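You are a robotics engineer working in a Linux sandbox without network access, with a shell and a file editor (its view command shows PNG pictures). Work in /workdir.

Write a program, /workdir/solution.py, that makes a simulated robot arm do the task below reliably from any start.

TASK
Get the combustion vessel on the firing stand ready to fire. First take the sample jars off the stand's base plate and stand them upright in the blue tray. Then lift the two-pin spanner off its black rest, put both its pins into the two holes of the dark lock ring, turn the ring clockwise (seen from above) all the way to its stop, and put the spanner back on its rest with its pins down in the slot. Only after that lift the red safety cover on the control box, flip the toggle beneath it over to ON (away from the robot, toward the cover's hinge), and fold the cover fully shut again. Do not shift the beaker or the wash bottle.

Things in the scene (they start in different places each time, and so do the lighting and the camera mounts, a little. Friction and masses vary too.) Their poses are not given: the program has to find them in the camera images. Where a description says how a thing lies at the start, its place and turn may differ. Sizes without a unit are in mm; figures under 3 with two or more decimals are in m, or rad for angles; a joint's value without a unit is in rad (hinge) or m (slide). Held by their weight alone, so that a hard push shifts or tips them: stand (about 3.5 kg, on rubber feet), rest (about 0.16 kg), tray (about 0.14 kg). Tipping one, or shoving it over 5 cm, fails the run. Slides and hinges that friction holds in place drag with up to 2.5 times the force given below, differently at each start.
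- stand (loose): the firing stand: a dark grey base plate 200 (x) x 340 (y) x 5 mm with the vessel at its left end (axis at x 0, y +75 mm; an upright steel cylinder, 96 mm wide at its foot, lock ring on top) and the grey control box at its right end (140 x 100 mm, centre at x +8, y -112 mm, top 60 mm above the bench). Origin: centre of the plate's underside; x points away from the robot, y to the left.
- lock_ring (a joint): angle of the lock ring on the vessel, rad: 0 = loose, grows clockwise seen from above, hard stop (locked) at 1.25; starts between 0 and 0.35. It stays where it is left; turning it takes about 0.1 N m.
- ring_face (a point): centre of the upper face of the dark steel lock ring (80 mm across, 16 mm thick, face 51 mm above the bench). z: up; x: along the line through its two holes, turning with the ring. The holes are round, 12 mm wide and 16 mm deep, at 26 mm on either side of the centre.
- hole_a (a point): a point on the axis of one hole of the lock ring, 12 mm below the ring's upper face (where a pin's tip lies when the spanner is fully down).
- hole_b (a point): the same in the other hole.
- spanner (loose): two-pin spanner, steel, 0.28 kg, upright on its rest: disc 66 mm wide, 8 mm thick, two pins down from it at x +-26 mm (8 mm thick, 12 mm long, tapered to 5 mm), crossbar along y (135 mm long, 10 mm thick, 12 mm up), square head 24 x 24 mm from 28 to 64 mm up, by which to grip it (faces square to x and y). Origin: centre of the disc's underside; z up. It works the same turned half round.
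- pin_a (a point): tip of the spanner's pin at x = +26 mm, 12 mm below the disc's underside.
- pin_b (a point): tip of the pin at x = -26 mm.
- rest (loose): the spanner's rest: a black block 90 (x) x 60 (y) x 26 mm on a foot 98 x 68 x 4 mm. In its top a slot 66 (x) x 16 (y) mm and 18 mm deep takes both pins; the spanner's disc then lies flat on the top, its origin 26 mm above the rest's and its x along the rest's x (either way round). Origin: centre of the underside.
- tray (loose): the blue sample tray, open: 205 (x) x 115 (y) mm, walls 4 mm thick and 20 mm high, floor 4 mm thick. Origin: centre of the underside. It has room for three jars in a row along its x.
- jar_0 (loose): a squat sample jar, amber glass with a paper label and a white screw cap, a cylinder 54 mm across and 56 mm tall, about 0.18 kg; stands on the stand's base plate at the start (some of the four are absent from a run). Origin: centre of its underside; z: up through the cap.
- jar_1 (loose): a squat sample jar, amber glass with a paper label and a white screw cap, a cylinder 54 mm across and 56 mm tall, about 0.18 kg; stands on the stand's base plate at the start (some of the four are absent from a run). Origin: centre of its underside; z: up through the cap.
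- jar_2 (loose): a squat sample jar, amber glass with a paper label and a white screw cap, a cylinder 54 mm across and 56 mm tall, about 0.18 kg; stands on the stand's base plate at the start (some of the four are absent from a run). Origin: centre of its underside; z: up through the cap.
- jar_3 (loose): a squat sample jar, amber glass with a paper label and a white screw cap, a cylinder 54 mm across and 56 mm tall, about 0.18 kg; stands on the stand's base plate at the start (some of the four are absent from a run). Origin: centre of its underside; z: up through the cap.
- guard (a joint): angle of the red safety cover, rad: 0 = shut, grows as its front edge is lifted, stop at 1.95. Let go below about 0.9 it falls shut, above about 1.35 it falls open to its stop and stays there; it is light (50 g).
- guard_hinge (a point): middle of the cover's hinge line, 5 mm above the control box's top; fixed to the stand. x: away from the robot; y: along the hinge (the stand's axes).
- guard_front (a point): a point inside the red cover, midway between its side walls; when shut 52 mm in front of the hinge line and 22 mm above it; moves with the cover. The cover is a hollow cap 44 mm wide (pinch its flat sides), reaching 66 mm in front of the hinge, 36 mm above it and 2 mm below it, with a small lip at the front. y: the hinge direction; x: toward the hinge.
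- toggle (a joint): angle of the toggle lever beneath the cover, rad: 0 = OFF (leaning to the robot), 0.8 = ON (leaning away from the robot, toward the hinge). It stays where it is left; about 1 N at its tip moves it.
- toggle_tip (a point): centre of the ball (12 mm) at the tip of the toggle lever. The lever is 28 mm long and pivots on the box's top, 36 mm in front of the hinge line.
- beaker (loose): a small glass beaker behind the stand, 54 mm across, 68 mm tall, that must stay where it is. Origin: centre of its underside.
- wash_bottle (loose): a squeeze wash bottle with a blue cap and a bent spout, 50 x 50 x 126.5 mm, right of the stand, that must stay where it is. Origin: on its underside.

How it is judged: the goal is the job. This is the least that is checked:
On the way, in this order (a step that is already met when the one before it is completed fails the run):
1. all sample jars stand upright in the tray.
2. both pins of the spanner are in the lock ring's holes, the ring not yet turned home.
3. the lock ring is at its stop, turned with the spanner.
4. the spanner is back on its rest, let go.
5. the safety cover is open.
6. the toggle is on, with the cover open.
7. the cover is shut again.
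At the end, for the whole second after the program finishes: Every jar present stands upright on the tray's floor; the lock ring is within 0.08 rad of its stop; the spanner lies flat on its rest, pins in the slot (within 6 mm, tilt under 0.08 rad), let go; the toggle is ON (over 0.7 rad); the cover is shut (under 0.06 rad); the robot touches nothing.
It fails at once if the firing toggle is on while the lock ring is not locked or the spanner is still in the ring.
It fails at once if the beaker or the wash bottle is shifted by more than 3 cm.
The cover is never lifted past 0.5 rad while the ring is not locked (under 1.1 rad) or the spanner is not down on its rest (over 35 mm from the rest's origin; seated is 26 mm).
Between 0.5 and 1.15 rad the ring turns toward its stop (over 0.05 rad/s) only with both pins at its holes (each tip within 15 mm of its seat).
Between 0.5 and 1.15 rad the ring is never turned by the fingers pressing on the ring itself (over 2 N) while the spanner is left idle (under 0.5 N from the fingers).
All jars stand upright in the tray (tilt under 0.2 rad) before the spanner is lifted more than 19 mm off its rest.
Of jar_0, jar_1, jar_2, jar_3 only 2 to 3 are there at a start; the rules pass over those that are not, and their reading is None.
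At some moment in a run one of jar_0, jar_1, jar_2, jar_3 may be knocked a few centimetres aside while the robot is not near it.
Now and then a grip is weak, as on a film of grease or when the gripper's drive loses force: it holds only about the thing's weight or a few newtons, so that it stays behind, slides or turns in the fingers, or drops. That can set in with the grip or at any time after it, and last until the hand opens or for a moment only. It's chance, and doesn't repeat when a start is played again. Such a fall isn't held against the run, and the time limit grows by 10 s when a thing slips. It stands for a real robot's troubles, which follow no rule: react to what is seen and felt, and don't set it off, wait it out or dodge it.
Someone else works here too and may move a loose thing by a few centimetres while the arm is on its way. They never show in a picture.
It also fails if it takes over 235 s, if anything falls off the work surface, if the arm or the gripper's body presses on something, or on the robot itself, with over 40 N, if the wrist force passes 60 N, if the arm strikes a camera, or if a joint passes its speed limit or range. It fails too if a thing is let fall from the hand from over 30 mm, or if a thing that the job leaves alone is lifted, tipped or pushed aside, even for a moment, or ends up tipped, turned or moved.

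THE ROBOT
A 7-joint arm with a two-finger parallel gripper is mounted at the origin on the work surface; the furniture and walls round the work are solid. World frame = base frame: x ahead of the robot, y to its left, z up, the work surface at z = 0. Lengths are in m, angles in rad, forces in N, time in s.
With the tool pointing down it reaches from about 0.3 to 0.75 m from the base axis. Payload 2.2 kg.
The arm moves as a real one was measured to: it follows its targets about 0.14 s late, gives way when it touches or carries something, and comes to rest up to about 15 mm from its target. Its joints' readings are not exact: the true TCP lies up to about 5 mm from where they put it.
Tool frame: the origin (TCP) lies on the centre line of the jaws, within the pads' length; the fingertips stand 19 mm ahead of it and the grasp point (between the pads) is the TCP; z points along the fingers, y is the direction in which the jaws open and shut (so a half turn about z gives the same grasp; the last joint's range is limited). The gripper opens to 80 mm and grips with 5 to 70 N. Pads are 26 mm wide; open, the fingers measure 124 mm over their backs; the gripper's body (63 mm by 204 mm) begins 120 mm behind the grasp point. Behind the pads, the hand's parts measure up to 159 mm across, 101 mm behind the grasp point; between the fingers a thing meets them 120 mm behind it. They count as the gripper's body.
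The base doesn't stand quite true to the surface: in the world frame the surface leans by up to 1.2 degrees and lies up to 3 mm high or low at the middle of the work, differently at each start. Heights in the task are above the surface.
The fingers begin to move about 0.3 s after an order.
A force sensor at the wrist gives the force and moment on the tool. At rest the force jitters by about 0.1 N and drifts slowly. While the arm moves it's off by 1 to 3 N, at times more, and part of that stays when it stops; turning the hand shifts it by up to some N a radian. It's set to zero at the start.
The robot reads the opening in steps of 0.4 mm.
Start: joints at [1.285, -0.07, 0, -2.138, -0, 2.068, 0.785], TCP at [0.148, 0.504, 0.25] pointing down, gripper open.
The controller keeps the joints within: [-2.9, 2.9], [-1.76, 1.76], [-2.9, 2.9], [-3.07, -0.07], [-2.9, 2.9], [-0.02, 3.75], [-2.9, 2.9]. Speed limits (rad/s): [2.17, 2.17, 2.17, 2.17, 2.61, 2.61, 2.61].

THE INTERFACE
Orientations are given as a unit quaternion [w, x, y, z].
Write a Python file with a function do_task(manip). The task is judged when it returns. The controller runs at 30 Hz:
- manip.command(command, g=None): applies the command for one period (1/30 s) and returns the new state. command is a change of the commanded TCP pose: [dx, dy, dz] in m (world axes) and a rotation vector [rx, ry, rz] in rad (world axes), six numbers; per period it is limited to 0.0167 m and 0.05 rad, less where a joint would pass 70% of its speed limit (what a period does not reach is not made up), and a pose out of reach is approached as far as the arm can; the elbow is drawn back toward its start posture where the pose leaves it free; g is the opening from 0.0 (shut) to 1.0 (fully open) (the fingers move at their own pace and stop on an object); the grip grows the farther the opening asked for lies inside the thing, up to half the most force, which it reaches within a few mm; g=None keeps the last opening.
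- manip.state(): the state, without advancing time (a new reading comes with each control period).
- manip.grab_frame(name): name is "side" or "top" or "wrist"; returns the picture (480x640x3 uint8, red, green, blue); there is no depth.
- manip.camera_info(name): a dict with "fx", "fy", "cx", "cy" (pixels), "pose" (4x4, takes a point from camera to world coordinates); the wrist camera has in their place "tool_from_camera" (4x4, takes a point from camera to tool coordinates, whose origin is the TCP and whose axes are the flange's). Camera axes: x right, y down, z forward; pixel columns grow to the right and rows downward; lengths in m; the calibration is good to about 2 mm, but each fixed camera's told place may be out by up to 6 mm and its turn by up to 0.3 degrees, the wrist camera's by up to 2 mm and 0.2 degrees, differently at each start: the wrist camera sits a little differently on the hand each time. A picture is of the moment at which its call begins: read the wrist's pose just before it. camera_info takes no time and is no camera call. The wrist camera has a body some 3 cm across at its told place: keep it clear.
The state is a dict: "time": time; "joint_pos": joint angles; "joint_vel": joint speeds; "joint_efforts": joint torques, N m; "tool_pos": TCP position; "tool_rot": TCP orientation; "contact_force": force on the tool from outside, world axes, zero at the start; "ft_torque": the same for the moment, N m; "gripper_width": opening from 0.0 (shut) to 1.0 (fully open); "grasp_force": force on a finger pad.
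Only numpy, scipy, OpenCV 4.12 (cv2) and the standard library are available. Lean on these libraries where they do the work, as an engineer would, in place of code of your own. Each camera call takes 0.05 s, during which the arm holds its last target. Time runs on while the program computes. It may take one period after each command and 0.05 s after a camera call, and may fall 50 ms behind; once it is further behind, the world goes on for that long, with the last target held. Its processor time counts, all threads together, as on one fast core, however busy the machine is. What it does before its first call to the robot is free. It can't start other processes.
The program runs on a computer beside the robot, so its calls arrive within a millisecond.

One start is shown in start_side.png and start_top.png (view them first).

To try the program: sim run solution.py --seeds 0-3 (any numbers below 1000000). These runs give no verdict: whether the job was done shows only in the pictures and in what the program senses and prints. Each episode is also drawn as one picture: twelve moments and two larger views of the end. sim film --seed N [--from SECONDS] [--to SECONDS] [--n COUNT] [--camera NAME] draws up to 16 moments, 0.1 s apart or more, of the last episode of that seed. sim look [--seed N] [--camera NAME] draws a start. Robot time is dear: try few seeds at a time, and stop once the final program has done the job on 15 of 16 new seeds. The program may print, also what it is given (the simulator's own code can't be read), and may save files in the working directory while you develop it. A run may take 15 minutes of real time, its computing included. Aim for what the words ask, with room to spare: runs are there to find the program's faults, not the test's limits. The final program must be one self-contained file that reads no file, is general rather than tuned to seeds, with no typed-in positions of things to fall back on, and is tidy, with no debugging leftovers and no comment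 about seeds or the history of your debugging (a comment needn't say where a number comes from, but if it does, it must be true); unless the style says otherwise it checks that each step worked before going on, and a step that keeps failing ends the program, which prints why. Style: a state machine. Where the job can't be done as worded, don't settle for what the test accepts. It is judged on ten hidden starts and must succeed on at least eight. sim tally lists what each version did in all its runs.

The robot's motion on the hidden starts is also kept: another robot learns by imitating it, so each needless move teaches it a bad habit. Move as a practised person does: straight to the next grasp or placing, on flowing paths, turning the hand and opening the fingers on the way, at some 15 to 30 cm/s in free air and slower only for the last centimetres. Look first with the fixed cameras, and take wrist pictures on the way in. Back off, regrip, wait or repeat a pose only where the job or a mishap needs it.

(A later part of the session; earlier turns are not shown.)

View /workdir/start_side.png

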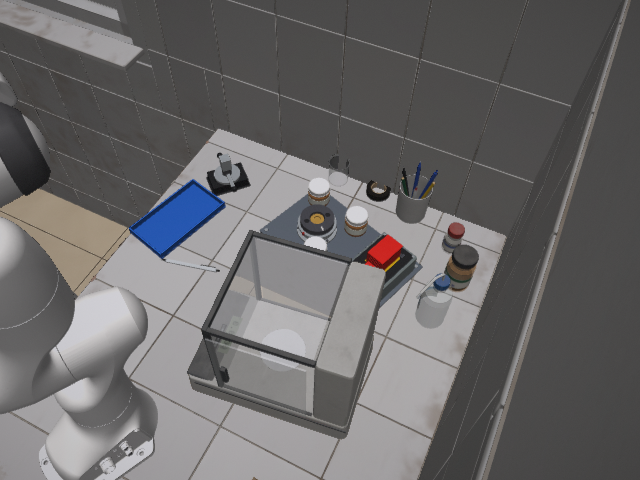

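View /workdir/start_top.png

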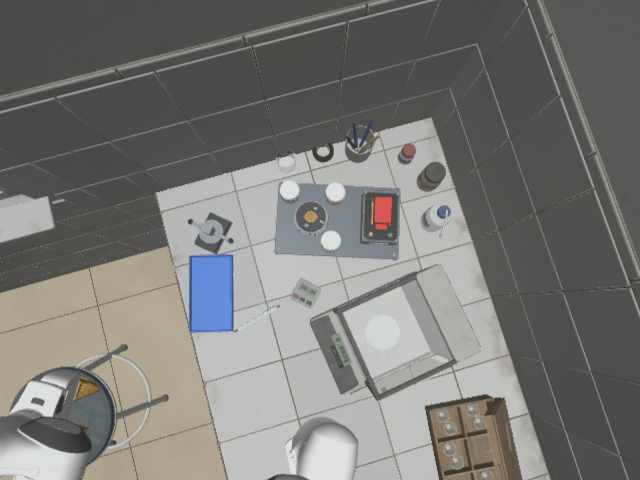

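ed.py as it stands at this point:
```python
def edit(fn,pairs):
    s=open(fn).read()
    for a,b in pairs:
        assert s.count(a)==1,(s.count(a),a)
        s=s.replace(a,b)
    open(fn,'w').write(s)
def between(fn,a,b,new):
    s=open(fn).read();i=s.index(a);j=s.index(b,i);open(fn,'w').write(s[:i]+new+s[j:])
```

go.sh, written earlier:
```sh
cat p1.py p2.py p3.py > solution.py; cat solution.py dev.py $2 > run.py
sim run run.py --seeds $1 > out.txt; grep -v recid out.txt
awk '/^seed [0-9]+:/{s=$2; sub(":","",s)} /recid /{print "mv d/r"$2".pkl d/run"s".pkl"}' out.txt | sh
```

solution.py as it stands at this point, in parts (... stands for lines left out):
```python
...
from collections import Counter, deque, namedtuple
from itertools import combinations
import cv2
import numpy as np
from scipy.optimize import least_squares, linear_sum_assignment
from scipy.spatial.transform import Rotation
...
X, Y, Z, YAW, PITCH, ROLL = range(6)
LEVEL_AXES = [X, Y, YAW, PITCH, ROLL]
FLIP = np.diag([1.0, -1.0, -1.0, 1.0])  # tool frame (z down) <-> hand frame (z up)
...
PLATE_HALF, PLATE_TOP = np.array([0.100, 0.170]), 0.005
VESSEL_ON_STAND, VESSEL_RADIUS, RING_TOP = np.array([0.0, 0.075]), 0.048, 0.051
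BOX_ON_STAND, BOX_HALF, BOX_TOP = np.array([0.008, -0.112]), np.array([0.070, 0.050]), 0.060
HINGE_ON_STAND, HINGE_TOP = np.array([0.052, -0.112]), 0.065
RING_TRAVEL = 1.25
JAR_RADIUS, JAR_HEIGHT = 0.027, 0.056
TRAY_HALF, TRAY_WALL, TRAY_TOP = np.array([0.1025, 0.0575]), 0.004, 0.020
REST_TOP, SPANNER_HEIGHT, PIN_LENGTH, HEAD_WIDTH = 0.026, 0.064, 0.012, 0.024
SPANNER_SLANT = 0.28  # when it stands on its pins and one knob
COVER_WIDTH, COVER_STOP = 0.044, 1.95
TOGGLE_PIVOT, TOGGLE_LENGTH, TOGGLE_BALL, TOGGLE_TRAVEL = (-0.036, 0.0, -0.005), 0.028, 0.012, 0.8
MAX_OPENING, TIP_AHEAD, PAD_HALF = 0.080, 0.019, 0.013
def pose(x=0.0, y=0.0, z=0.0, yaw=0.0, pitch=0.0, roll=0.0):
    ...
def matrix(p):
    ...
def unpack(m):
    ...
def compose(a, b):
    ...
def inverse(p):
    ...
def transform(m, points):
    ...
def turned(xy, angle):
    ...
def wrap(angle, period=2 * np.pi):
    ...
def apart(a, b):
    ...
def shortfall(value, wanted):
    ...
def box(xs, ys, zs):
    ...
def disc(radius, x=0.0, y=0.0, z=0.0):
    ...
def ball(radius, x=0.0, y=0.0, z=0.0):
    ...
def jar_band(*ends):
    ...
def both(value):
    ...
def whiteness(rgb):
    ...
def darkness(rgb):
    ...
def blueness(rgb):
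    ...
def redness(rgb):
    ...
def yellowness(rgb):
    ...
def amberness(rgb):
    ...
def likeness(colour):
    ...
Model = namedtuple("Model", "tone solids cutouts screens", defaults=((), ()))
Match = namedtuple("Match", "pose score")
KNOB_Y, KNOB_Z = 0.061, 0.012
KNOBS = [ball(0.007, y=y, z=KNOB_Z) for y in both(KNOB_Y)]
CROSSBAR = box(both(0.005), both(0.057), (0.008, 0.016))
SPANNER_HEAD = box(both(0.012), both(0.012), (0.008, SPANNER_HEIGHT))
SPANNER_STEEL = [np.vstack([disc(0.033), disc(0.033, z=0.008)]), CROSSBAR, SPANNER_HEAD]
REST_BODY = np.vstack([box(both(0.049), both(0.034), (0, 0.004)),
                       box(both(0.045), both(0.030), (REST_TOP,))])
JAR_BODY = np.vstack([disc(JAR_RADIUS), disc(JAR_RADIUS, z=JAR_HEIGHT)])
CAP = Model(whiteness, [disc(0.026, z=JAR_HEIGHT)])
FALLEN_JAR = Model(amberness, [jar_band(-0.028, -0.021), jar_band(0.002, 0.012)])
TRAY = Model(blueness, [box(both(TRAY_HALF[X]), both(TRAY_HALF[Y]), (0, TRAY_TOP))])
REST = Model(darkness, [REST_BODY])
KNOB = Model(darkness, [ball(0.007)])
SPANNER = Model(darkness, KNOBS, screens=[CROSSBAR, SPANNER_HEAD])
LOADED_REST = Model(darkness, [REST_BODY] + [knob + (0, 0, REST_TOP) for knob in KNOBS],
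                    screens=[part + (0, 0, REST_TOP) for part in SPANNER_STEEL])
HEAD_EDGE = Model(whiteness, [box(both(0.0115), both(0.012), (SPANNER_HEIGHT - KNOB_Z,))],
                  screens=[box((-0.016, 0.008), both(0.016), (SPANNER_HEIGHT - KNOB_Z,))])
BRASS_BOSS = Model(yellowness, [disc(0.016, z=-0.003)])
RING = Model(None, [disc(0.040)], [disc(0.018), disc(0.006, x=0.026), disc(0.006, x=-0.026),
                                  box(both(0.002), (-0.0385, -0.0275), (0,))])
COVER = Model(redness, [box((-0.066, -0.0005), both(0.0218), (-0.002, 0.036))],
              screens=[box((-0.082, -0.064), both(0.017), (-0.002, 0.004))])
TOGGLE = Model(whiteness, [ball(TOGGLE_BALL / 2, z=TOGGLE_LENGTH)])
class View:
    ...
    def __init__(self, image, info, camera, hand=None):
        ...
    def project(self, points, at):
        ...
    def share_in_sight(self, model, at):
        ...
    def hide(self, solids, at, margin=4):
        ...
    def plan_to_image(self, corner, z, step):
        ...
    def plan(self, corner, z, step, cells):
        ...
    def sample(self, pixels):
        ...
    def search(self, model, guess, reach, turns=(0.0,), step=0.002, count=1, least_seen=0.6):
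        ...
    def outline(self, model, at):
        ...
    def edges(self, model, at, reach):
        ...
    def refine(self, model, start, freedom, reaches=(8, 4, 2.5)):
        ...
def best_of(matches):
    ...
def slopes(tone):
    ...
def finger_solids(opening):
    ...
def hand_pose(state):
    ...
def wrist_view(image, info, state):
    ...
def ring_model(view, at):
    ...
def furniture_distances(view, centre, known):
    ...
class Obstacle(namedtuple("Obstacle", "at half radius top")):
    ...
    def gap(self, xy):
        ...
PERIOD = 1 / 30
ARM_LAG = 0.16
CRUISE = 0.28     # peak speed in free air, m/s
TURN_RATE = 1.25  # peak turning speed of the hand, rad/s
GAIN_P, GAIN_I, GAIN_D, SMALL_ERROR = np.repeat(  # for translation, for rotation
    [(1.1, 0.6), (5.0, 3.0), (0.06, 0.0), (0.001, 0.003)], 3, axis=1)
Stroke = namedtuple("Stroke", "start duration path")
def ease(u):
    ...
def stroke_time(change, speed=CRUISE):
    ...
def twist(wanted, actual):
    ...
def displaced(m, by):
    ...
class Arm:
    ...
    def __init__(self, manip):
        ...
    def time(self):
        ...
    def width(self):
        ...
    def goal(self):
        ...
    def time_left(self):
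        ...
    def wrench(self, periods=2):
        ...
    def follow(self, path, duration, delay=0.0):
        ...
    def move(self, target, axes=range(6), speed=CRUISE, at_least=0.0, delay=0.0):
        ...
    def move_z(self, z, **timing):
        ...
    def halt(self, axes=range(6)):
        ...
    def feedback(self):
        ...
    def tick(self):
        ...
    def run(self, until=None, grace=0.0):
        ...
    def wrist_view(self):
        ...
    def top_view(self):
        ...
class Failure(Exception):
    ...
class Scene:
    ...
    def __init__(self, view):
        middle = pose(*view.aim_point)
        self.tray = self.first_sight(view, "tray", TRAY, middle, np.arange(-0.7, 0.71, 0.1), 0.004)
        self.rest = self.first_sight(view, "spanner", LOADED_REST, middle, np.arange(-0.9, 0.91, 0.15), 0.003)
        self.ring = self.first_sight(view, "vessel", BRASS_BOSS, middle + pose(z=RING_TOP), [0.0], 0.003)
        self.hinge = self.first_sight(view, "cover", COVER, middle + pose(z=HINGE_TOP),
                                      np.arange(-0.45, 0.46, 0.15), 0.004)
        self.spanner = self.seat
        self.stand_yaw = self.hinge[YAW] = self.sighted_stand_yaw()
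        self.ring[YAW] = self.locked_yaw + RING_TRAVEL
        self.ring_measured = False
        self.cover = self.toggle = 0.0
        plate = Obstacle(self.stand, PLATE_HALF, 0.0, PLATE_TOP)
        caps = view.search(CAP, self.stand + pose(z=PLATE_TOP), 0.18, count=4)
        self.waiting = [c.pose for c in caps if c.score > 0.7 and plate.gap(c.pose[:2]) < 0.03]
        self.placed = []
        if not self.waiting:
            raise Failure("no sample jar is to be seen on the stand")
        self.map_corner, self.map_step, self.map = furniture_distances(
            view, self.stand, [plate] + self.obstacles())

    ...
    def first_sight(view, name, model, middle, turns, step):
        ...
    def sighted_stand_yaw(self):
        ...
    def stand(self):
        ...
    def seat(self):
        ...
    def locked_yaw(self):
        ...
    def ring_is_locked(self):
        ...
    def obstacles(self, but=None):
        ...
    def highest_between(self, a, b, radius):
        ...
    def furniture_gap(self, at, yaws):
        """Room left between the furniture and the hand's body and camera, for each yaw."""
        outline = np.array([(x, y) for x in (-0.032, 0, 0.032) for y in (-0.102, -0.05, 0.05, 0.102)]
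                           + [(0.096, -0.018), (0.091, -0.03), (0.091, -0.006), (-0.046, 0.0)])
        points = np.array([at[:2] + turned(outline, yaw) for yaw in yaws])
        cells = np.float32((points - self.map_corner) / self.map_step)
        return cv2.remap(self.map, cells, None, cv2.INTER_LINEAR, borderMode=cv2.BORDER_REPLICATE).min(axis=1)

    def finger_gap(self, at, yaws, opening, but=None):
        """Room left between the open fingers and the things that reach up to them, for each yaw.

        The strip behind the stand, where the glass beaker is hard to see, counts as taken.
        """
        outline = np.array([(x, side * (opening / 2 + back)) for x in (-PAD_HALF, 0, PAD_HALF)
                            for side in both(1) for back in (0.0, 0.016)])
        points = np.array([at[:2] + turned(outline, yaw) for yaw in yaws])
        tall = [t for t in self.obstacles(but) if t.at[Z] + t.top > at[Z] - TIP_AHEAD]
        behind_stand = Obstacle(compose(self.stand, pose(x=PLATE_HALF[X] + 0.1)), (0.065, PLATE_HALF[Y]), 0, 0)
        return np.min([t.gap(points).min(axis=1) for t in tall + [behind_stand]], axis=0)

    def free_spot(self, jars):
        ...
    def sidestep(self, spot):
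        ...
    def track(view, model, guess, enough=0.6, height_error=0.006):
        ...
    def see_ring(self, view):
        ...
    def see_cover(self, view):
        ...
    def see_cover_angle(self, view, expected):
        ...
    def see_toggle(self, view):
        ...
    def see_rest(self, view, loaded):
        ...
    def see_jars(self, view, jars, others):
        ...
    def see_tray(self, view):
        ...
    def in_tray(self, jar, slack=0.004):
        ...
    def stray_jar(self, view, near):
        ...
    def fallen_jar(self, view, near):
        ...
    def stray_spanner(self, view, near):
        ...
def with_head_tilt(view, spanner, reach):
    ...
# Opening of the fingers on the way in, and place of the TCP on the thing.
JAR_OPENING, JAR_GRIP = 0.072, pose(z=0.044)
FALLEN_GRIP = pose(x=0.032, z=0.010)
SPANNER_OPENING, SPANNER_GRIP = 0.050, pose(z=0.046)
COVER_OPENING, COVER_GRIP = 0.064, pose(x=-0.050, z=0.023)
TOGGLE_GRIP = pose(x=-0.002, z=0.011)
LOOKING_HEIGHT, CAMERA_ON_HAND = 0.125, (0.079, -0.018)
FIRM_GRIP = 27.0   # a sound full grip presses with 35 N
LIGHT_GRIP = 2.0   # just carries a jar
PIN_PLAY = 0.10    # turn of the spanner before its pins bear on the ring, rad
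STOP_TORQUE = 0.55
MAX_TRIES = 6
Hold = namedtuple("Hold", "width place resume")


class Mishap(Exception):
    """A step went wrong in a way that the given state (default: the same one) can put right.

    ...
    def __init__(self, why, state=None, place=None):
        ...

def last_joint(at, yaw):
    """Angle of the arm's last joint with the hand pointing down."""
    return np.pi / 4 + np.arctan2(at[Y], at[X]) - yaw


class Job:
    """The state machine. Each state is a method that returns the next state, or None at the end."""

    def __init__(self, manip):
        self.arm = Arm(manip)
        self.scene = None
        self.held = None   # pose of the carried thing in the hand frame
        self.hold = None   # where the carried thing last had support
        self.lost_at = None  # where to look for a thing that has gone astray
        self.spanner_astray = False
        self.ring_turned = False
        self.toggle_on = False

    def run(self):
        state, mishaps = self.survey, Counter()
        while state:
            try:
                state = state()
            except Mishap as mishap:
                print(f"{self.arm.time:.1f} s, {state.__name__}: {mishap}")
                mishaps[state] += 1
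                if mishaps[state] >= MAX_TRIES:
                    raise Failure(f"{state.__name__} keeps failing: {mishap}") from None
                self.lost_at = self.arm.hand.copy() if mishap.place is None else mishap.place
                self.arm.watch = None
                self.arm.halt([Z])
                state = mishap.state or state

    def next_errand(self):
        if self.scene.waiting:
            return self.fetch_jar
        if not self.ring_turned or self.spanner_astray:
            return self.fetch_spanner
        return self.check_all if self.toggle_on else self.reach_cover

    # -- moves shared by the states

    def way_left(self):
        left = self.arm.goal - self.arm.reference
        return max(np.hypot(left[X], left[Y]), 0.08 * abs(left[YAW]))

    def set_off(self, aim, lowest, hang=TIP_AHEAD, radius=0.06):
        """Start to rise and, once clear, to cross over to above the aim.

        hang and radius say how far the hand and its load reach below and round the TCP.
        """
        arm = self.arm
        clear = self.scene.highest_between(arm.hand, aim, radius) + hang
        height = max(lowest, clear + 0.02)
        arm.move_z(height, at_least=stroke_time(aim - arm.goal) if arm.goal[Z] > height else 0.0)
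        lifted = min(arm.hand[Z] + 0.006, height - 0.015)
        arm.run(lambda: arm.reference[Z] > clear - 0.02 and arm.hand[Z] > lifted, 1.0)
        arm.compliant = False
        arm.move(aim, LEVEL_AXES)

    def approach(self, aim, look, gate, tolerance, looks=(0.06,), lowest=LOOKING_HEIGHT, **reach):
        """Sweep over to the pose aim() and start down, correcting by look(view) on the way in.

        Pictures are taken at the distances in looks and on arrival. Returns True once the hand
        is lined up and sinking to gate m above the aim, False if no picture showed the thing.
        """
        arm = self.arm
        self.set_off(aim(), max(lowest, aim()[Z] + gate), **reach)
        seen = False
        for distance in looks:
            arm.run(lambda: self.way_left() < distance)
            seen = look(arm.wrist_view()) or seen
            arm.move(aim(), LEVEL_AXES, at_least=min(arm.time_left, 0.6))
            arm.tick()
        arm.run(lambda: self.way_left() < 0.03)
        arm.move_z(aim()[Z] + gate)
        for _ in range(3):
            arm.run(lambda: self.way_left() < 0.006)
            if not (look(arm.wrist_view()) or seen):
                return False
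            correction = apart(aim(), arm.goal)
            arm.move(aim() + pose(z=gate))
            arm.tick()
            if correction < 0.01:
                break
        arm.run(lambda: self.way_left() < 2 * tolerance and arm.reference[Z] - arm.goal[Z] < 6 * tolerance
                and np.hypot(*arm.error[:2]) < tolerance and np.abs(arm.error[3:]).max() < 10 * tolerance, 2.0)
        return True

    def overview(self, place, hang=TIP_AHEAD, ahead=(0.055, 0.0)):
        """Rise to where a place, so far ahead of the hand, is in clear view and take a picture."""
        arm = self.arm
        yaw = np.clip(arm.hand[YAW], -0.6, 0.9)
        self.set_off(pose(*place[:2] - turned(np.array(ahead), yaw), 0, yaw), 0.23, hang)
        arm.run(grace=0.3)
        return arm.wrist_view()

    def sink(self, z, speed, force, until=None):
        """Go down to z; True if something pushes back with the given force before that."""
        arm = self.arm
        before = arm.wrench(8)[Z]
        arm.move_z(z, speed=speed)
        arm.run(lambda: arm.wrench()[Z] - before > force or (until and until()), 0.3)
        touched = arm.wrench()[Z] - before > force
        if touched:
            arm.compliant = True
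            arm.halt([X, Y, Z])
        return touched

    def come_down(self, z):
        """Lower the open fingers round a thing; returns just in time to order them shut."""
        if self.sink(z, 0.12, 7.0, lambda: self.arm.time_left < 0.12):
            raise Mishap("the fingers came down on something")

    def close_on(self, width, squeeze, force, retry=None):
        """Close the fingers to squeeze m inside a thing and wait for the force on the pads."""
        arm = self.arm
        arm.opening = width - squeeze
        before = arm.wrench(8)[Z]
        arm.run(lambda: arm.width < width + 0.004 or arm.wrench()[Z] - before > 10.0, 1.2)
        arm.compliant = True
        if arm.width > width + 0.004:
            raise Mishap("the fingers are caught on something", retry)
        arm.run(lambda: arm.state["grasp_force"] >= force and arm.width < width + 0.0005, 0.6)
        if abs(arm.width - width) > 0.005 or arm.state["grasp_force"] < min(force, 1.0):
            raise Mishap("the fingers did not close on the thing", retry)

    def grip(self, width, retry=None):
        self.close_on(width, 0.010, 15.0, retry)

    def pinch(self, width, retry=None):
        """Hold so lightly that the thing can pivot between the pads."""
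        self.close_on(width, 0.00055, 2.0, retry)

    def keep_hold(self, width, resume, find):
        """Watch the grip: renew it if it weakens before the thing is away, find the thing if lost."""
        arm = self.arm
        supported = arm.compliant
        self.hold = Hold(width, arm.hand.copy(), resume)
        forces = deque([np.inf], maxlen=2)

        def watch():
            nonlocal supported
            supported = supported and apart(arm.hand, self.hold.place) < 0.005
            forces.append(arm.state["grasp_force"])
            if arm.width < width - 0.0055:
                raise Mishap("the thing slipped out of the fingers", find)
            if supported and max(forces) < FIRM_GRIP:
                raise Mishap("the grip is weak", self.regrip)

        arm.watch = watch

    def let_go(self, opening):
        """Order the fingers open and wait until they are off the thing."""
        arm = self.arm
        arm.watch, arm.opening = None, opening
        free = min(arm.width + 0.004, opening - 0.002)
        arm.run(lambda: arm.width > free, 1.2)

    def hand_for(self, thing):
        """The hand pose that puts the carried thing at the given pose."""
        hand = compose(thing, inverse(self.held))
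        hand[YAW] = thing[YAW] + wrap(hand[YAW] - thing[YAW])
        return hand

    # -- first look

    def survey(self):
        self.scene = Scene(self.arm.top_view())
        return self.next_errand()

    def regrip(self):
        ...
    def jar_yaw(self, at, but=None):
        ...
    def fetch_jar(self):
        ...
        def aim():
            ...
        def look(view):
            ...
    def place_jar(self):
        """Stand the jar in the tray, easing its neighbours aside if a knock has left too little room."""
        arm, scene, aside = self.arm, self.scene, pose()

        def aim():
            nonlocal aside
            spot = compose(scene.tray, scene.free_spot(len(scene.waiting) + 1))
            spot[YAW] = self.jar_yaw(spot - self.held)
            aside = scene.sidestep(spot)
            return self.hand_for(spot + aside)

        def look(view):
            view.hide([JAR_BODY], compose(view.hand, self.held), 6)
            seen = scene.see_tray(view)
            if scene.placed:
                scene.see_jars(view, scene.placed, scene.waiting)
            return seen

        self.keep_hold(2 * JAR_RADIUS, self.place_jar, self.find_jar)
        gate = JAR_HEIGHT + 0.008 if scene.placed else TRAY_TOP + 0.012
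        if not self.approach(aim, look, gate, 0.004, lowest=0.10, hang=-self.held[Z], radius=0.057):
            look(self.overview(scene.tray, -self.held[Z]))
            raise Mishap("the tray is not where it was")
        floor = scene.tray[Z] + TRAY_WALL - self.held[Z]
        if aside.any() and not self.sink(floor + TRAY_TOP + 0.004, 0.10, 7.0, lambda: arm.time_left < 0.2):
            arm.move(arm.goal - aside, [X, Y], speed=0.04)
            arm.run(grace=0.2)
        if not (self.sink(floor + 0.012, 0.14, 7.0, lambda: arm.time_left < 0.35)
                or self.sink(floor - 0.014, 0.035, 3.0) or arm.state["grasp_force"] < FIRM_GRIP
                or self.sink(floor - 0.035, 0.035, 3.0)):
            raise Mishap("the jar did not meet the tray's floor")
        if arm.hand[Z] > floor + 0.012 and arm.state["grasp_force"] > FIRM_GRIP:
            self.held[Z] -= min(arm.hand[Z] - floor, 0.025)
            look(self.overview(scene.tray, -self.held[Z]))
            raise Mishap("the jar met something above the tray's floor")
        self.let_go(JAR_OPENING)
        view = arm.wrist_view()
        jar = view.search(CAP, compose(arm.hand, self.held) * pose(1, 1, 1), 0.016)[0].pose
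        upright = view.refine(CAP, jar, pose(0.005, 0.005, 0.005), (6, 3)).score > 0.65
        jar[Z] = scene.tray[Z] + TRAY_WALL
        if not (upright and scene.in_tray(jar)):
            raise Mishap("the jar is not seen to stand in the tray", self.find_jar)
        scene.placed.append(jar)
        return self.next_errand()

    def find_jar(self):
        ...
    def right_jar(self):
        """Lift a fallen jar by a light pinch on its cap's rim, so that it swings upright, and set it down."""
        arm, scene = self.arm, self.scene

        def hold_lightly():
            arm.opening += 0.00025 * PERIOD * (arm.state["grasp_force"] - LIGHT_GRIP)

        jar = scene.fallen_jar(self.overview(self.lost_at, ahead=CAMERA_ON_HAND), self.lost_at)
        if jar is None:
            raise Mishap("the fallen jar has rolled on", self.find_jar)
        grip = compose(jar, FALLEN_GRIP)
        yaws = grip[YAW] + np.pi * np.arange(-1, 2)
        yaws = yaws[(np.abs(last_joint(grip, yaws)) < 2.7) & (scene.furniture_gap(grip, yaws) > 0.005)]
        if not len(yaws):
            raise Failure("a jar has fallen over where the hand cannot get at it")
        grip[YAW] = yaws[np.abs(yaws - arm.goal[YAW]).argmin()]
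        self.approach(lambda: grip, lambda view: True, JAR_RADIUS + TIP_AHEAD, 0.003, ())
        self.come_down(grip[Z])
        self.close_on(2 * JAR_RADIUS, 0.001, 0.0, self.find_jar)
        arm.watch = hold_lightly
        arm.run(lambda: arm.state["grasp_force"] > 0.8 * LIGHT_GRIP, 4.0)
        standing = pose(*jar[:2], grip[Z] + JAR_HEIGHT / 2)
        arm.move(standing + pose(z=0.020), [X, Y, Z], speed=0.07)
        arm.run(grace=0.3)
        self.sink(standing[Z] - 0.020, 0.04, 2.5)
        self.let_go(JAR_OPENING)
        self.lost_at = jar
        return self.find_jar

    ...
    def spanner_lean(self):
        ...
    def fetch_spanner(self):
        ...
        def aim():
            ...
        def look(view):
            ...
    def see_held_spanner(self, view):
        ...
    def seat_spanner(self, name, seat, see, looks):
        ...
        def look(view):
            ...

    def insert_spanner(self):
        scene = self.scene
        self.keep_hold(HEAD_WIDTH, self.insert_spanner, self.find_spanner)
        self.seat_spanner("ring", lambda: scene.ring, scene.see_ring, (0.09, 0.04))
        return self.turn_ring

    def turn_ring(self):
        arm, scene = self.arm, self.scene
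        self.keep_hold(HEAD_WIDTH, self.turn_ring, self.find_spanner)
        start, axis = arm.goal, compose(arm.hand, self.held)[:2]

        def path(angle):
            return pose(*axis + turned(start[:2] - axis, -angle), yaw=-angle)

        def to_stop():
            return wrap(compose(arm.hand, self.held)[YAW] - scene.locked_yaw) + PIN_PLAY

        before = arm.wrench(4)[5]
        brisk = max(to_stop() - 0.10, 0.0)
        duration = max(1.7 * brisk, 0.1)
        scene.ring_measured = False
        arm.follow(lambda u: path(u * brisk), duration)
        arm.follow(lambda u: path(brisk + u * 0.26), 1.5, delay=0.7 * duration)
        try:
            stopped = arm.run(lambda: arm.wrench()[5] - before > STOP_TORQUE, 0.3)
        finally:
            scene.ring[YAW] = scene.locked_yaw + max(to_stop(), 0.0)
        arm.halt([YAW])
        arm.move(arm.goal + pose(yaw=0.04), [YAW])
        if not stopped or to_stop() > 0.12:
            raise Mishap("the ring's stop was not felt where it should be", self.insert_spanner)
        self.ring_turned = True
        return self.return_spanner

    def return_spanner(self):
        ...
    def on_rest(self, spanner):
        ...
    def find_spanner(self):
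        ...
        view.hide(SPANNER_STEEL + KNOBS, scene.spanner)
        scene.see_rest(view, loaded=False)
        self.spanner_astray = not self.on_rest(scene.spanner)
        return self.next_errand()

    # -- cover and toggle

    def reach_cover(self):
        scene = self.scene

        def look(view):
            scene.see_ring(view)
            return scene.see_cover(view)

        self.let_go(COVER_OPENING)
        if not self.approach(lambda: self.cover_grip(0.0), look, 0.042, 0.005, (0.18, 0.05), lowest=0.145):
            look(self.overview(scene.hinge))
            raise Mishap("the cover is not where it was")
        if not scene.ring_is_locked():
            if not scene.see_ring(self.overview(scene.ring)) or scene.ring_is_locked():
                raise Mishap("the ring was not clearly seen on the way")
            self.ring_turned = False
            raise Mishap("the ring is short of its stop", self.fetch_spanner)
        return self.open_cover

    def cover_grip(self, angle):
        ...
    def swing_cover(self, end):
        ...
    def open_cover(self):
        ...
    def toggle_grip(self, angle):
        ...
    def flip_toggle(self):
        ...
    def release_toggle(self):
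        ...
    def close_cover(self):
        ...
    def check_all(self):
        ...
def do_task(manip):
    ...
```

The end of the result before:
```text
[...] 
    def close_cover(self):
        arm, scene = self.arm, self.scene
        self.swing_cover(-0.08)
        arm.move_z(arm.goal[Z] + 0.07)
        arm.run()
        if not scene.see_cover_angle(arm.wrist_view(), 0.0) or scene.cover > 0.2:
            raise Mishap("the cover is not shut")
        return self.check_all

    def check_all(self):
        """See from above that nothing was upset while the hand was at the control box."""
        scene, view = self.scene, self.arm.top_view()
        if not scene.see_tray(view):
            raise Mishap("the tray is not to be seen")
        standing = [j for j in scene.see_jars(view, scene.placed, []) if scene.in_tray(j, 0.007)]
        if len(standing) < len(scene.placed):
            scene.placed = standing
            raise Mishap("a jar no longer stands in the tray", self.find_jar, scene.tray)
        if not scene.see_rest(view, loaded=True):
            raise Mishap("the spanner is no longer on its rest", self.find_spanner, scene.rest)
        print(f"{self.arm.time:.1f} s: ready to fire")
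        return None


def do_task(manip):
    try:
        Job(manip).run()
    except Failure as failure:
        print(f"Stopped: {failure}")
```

```bash
cd /workdir && cat > e16.py <<'EOF'
from ed import *
edit('p3.py',[('''        behind_stand = Obstacle(compose(self.stand, pose(x=PLATE_HALF[X] + 0.1)), (0.065, PLATE_HALF[Y]), 0, 0)
        return np.min([t.gap(points).min(axis=1) for t in tall + [behind_stand]], axis=0)
''','''        strip = Obstacle(compose(self.stand, pose(x=PLATE_HALF[X] + 0.1)), (0.065, PLATE_HALF[Y]), 0, 0)
        return np.min([t.gap(points).min(axis=1) for t in tall + [strip]], axis=0)
'''),
('''        self.rest = self.first_sight(view, "spanner", LOADED_REST, middle, np.arange(-0.9, 0.91, 0.15), 0.003)
''','''        self.rest = self.first_sight(view, "spanner", LOADED_REST, middle,
                                     np.arange(-0.9, 0.91, 0.15), 0.003)
'''),
('''        return cv2.remap(self.map, cells, None, cv2.INTER_LINEAR, borderMode=cv2.BORDER_REPLICATE).min(axis=1)
''','''        gaps = cv2.remap(self.map, cells, None, cv2.INTER_LINEAR, borderMode=cv2.BORDER_REPLICATE)
        return gaps.min(axis=1)
''')])
edit('p4.py',[('''        arm.run(lambda: self.way_left() < 2 * tolerance and arm.reference[Z] - arm.goal[Z] < 6 * tolerance
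                and np.hypot(*arm.error[:2]) < tolerance and np.abs(arm.error[3:]).max() < 10 * tolerance, 2.0)
        return True
''','''        arm.run(lambda: self.lined_up(tolerance), 2.0)
        return True

    def lined_up(self, tolerance):
        arm = self.arm
        return (self.way_left() < 2 * tolerance and arm.reference[Z] - arm.goal[Z] < 6 * tolerance
                and np.hypot(*arm.error[:2]) < tolerance and np.abs(arm.error[3:]).max() < 10 * tolerance)
'''),
('''    """The state machine. Each state is a method that returns the next state, or None at the end."""
''','''    """The state machine. Each state is a method that returns the next state, or None at the end.

    survey -> (fetch_jar -> place_jar) for each jar -> fetch_spanner -> insert_spanner -> turn_ring
    -> return_spanner -> reach_cover -> open_cover -> flip_toggle -> release_toggle -> close_cover
    -> check_all. A Mishap repeats a state or leads to regrip, find_jar, right_jar or find_spanner.
    """
'''),
('''        self.held = None   # pose of the carried thing in the hand frame
        self.hold = None   # where''','''        self.held = None     # pose of the carried thing in the hand frame
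        self.hold = None     # where'''),
('    # -- first look\n','    # -- first look and fresh hold\n'),
('STOP_TORQUE = 0.55\n','STOP_TORQUE = 0.55  # N m\n'),
('FIRM_GRIP = 27.0   #','FIRM_GRIP = 27.0    #'),('LIGHT_GRIP = 2.0   #','LIGHT_GRIP = 2.0    #'),('PIN_PLAY = 0.10    #','PIN_PLAY = 0.10     #'),
('''"""Lift a fallen jar by a light pinch on its cap's rim, so that it swings upright, and set it down."""''','''"""Lift a fallen jar by a light pinch on its cap's rim so that it swings upright; set it down."""'''),
('''        if not (self.sink(floor + 0.012, 0.14''','''        # Down briskly, then gently until the floor is felt; a weak grip slides instead of feeling it.
        if not (self.sink(floor + 0.012, 0.14'''),
('''            self.held[Z] -= min(arm.hand[Z] - floor, 0.025)
''','''            self.held[Z] -= min(arm.hand[Z] - floor, 0.025)  # the jar may have slid down in the fingers
'''),
('''    def turn_ring(self):
''','''    def turn_ring(self):
        """Turn briskly to near the stop, then slowly until the stop is felt, and ease off."""
'''),
('''    def reach_cover(self):
''','''    def reach_cover(self):
        """Go to the cover, and see on the way that the ring is at its stop."""
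''')])
EOF
python3 e16.py; cat p1.py p2.py p3.py p4.py > solution.py; awk 'length>110' solution.py; grep -n -i -E "seed|debug|todo" solution.py; md5sum solution.py; sim run solution.py --seeds 100-103
```

```text
74c9ecd037c7fa57c8fcbc01fa6e10d3  solution.py
seed 100: ran (1.46 s, 0.11 s of it while the program computed)
  peaks (forces smoothed over 0.04 s; joint_speed as a share of its limit): {'wrist_N': 0.03, 'joint_speed': 0.0}
  printed:
    Stopped: the top camera does not show the spanner
seed 101: ran (47.48 s, 0.33 s of it while the program computed)
  peaks (forces smoothed over 0.04 s; joint_speed as a share of its limit): {'wrist_N': 9.24, 'joint_speed': 0.52}; upsets: ['jar_1 knocked at 25.5 s']
  printed:
    46.1 s: ready to fire
seed 102: ran (47.99 s, 0.33 s of it while the program computed)
  peaks (forces smoothed over 0.04 s; joint_speed as a share of its limit): {'wrist_N': 7.55, 'joint_speed': 0.37}; upsets: ['tray was moved 26 mm at 2.8 s', 'jar_3 knocked at 11.0 s']
  printed:
    17.6 s, place_jar: the jar is not seen to stand in the tray
    46.6 s: ready to fire
seed 103: ran (50.63 s, 0.19 s of it while the program computed)
  peaks (forces smoothed over 0.04 s; joint_speed as a share of its limit): {'wrist_N': 8.0, 'joint_speed': 0.53}; upsets: ['tray was moved 18 mm at 2.4 s', 'jar_3 knocked at 22.0 s']
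  printed:
    21.0 s, place_jar: the jar is not seen to stand in the tray
    49.2 s: ready to fire
seed 101 drawn, picture: /workdir/pics/film_46_101.png
seed 102 drawn, picture: /workdir/pics/film_46_102.png
seed 103 drawn, picture: /workdir/pics/film_46_103.png
4 run
```

```bash
cd /workdir && cat probe.py; cat > probe3.py <<'EOF'
import pickle,os
def do_task(m):
    n=int.from_bytes(os.urandom(3),'big');print('recid',n)
    pickle.dump((m.grab_frame('top'),m.camera_info('top')),open('d/r%d.pkl'%n,'wb'))
EOF
sim run probe3.py --seeds 100,200-239 > out.txt || head out.txt; awk '/^seed [0-9]+:/{s=$2; sub(":","",s)} /recid /{print "mv d/r"$2".pkl d/top"s".pkl"}' out.txt | sh; ls d/top* | wc -l; head -5 out.txt
```

```bash
cd /workdir && cat > hq.py <<'EOF'
def HOOK(r,g):
    if r.name=='fetch_spanner': raise Failure('test over')
    return g
EOF
sh go.sh 103 hq.py; python3 an.py 103 | grep -v -e RING
```

View /workdir/pics/a.png

```text
import numpy as np, cv2, pickle, os, glob, time
def do_task(m):
    D={'state':m.state()}
    for c in ['side','top','wrist']:
        D[c]=m.grab_frame(c); D[c+'_i']=m.camera_info(c)
    n=int.from_bytes(os.urandom(3),'big')
    print('id',n)
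    pickle.dump(D,open('d/p%d.pkl'%n,'wb'))
41
seed 100: ran (1.35 s)
  peaks (forces smoothed over 0.04 s; joint_speed as a share of its limit): {'wrist_N': 0.03, 'joint_speed': 0.0}
  printed:
    recid 10731436
seed 200: ran (1.35 s)
```

```text
seed 103: ran (24.0 s, 0.27 s of it while the program computed)
  peaks (forces smoothed over 0.04 s; joint_speed as a share of its limit): {'wrist_N': 6.31, 'joint_speed': 0.53}; upsets: ['tray was moved 18 mm at 2.4 s', 'jar_3 knocked at 22.0 s']
  printed:
    21.0 s, place_jar: the jar is not seen to stand in the tray
    Stopped: test over
    end 22.6
seed 103 drawn, picture: /workdir/pics/film_88_103.png
1 run
0.00 survey
0.27 fetch_jar
5.07 place_jar
12.00 touch 14.7 mm above target; off [ 0.   0.   0.   0.1  1.9 -0.7]
12.45 fetch_jar
15.38 place_jar
20.58 touch 15.8 mm above target; off [ 0.   0.   0.  -4.  -1.9  5.4]
21.03 find_jar
22.55 fetch_spanner
0 0.0 TRAY [581.5 294.1   0.   75.3   0.    0. ] 1.00
0 0.0 LOADED_REST [414.9 287.9   0.  -49.3   0.    0. ] 0.66
0 0.0 BRASS_BOSS [623.    7.9  51.    0.    0.    0. ] 1.00
0 0.0 COVER [ 627.6 -186.3   65.  -249.8    0.     0. ] 1.00
1 3.1 CAP [573.2  65.5   5.    0.    0.    0. ] 0.94
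2 3.7 CAP [573.   65.8  -0.6   0.    0.    0. ] 0.81
2 3.7 CAP [686.3  32.5  -0.6   0.    0.    0. ] 0.77
3 9.7 TRAY [580.9 294.    0.1  73.    0.    0. ] 0.15
3 9.7 TRAY [580.2 263.1  -6.2  74.3   0.    0. ] 1.00
4 10.9 TRAY [580.1 265.   -5.8  75.6   0.    0. ] 1.00
5 12.4 CAP [648.5 273.   -2.    0.    0.    0. ] 0.97
7 14.2 CAP [690.2  36.7   1.7   0.    0.    0. ] 0.62
8 18.4 TRAY [577.9 261.   -6.2  75.7   0.    0. ] 1.00
8 18.4 CAP [646.9 268.8  -2.2   0.    0.    0. ] 0.84
9 19.3 TRAY [576.7 261.1  -6.2  75.2   0.    0. ] 1.00
9 19.3 CAP [645.6 268.9  -2.2   0.    0.    0. ] 0.99
10 21.0 CAP [571.6 259.8   6.6   0.    0.    0. ] 0.60
11 22.5 TRAY [576.2 259.   -8.5  80.8   0.    0. ] 1.00
11 22.5 CAP [643.4 267.3  -4.5   0.    0.    0. ] 0.95
11 22.5 CAP [643.  267.    1.7   0.    0.    0. ] 1.00
11 22.5 CAP [574.4 232.8   1.7   0.    0.    0. ] 1.00
```

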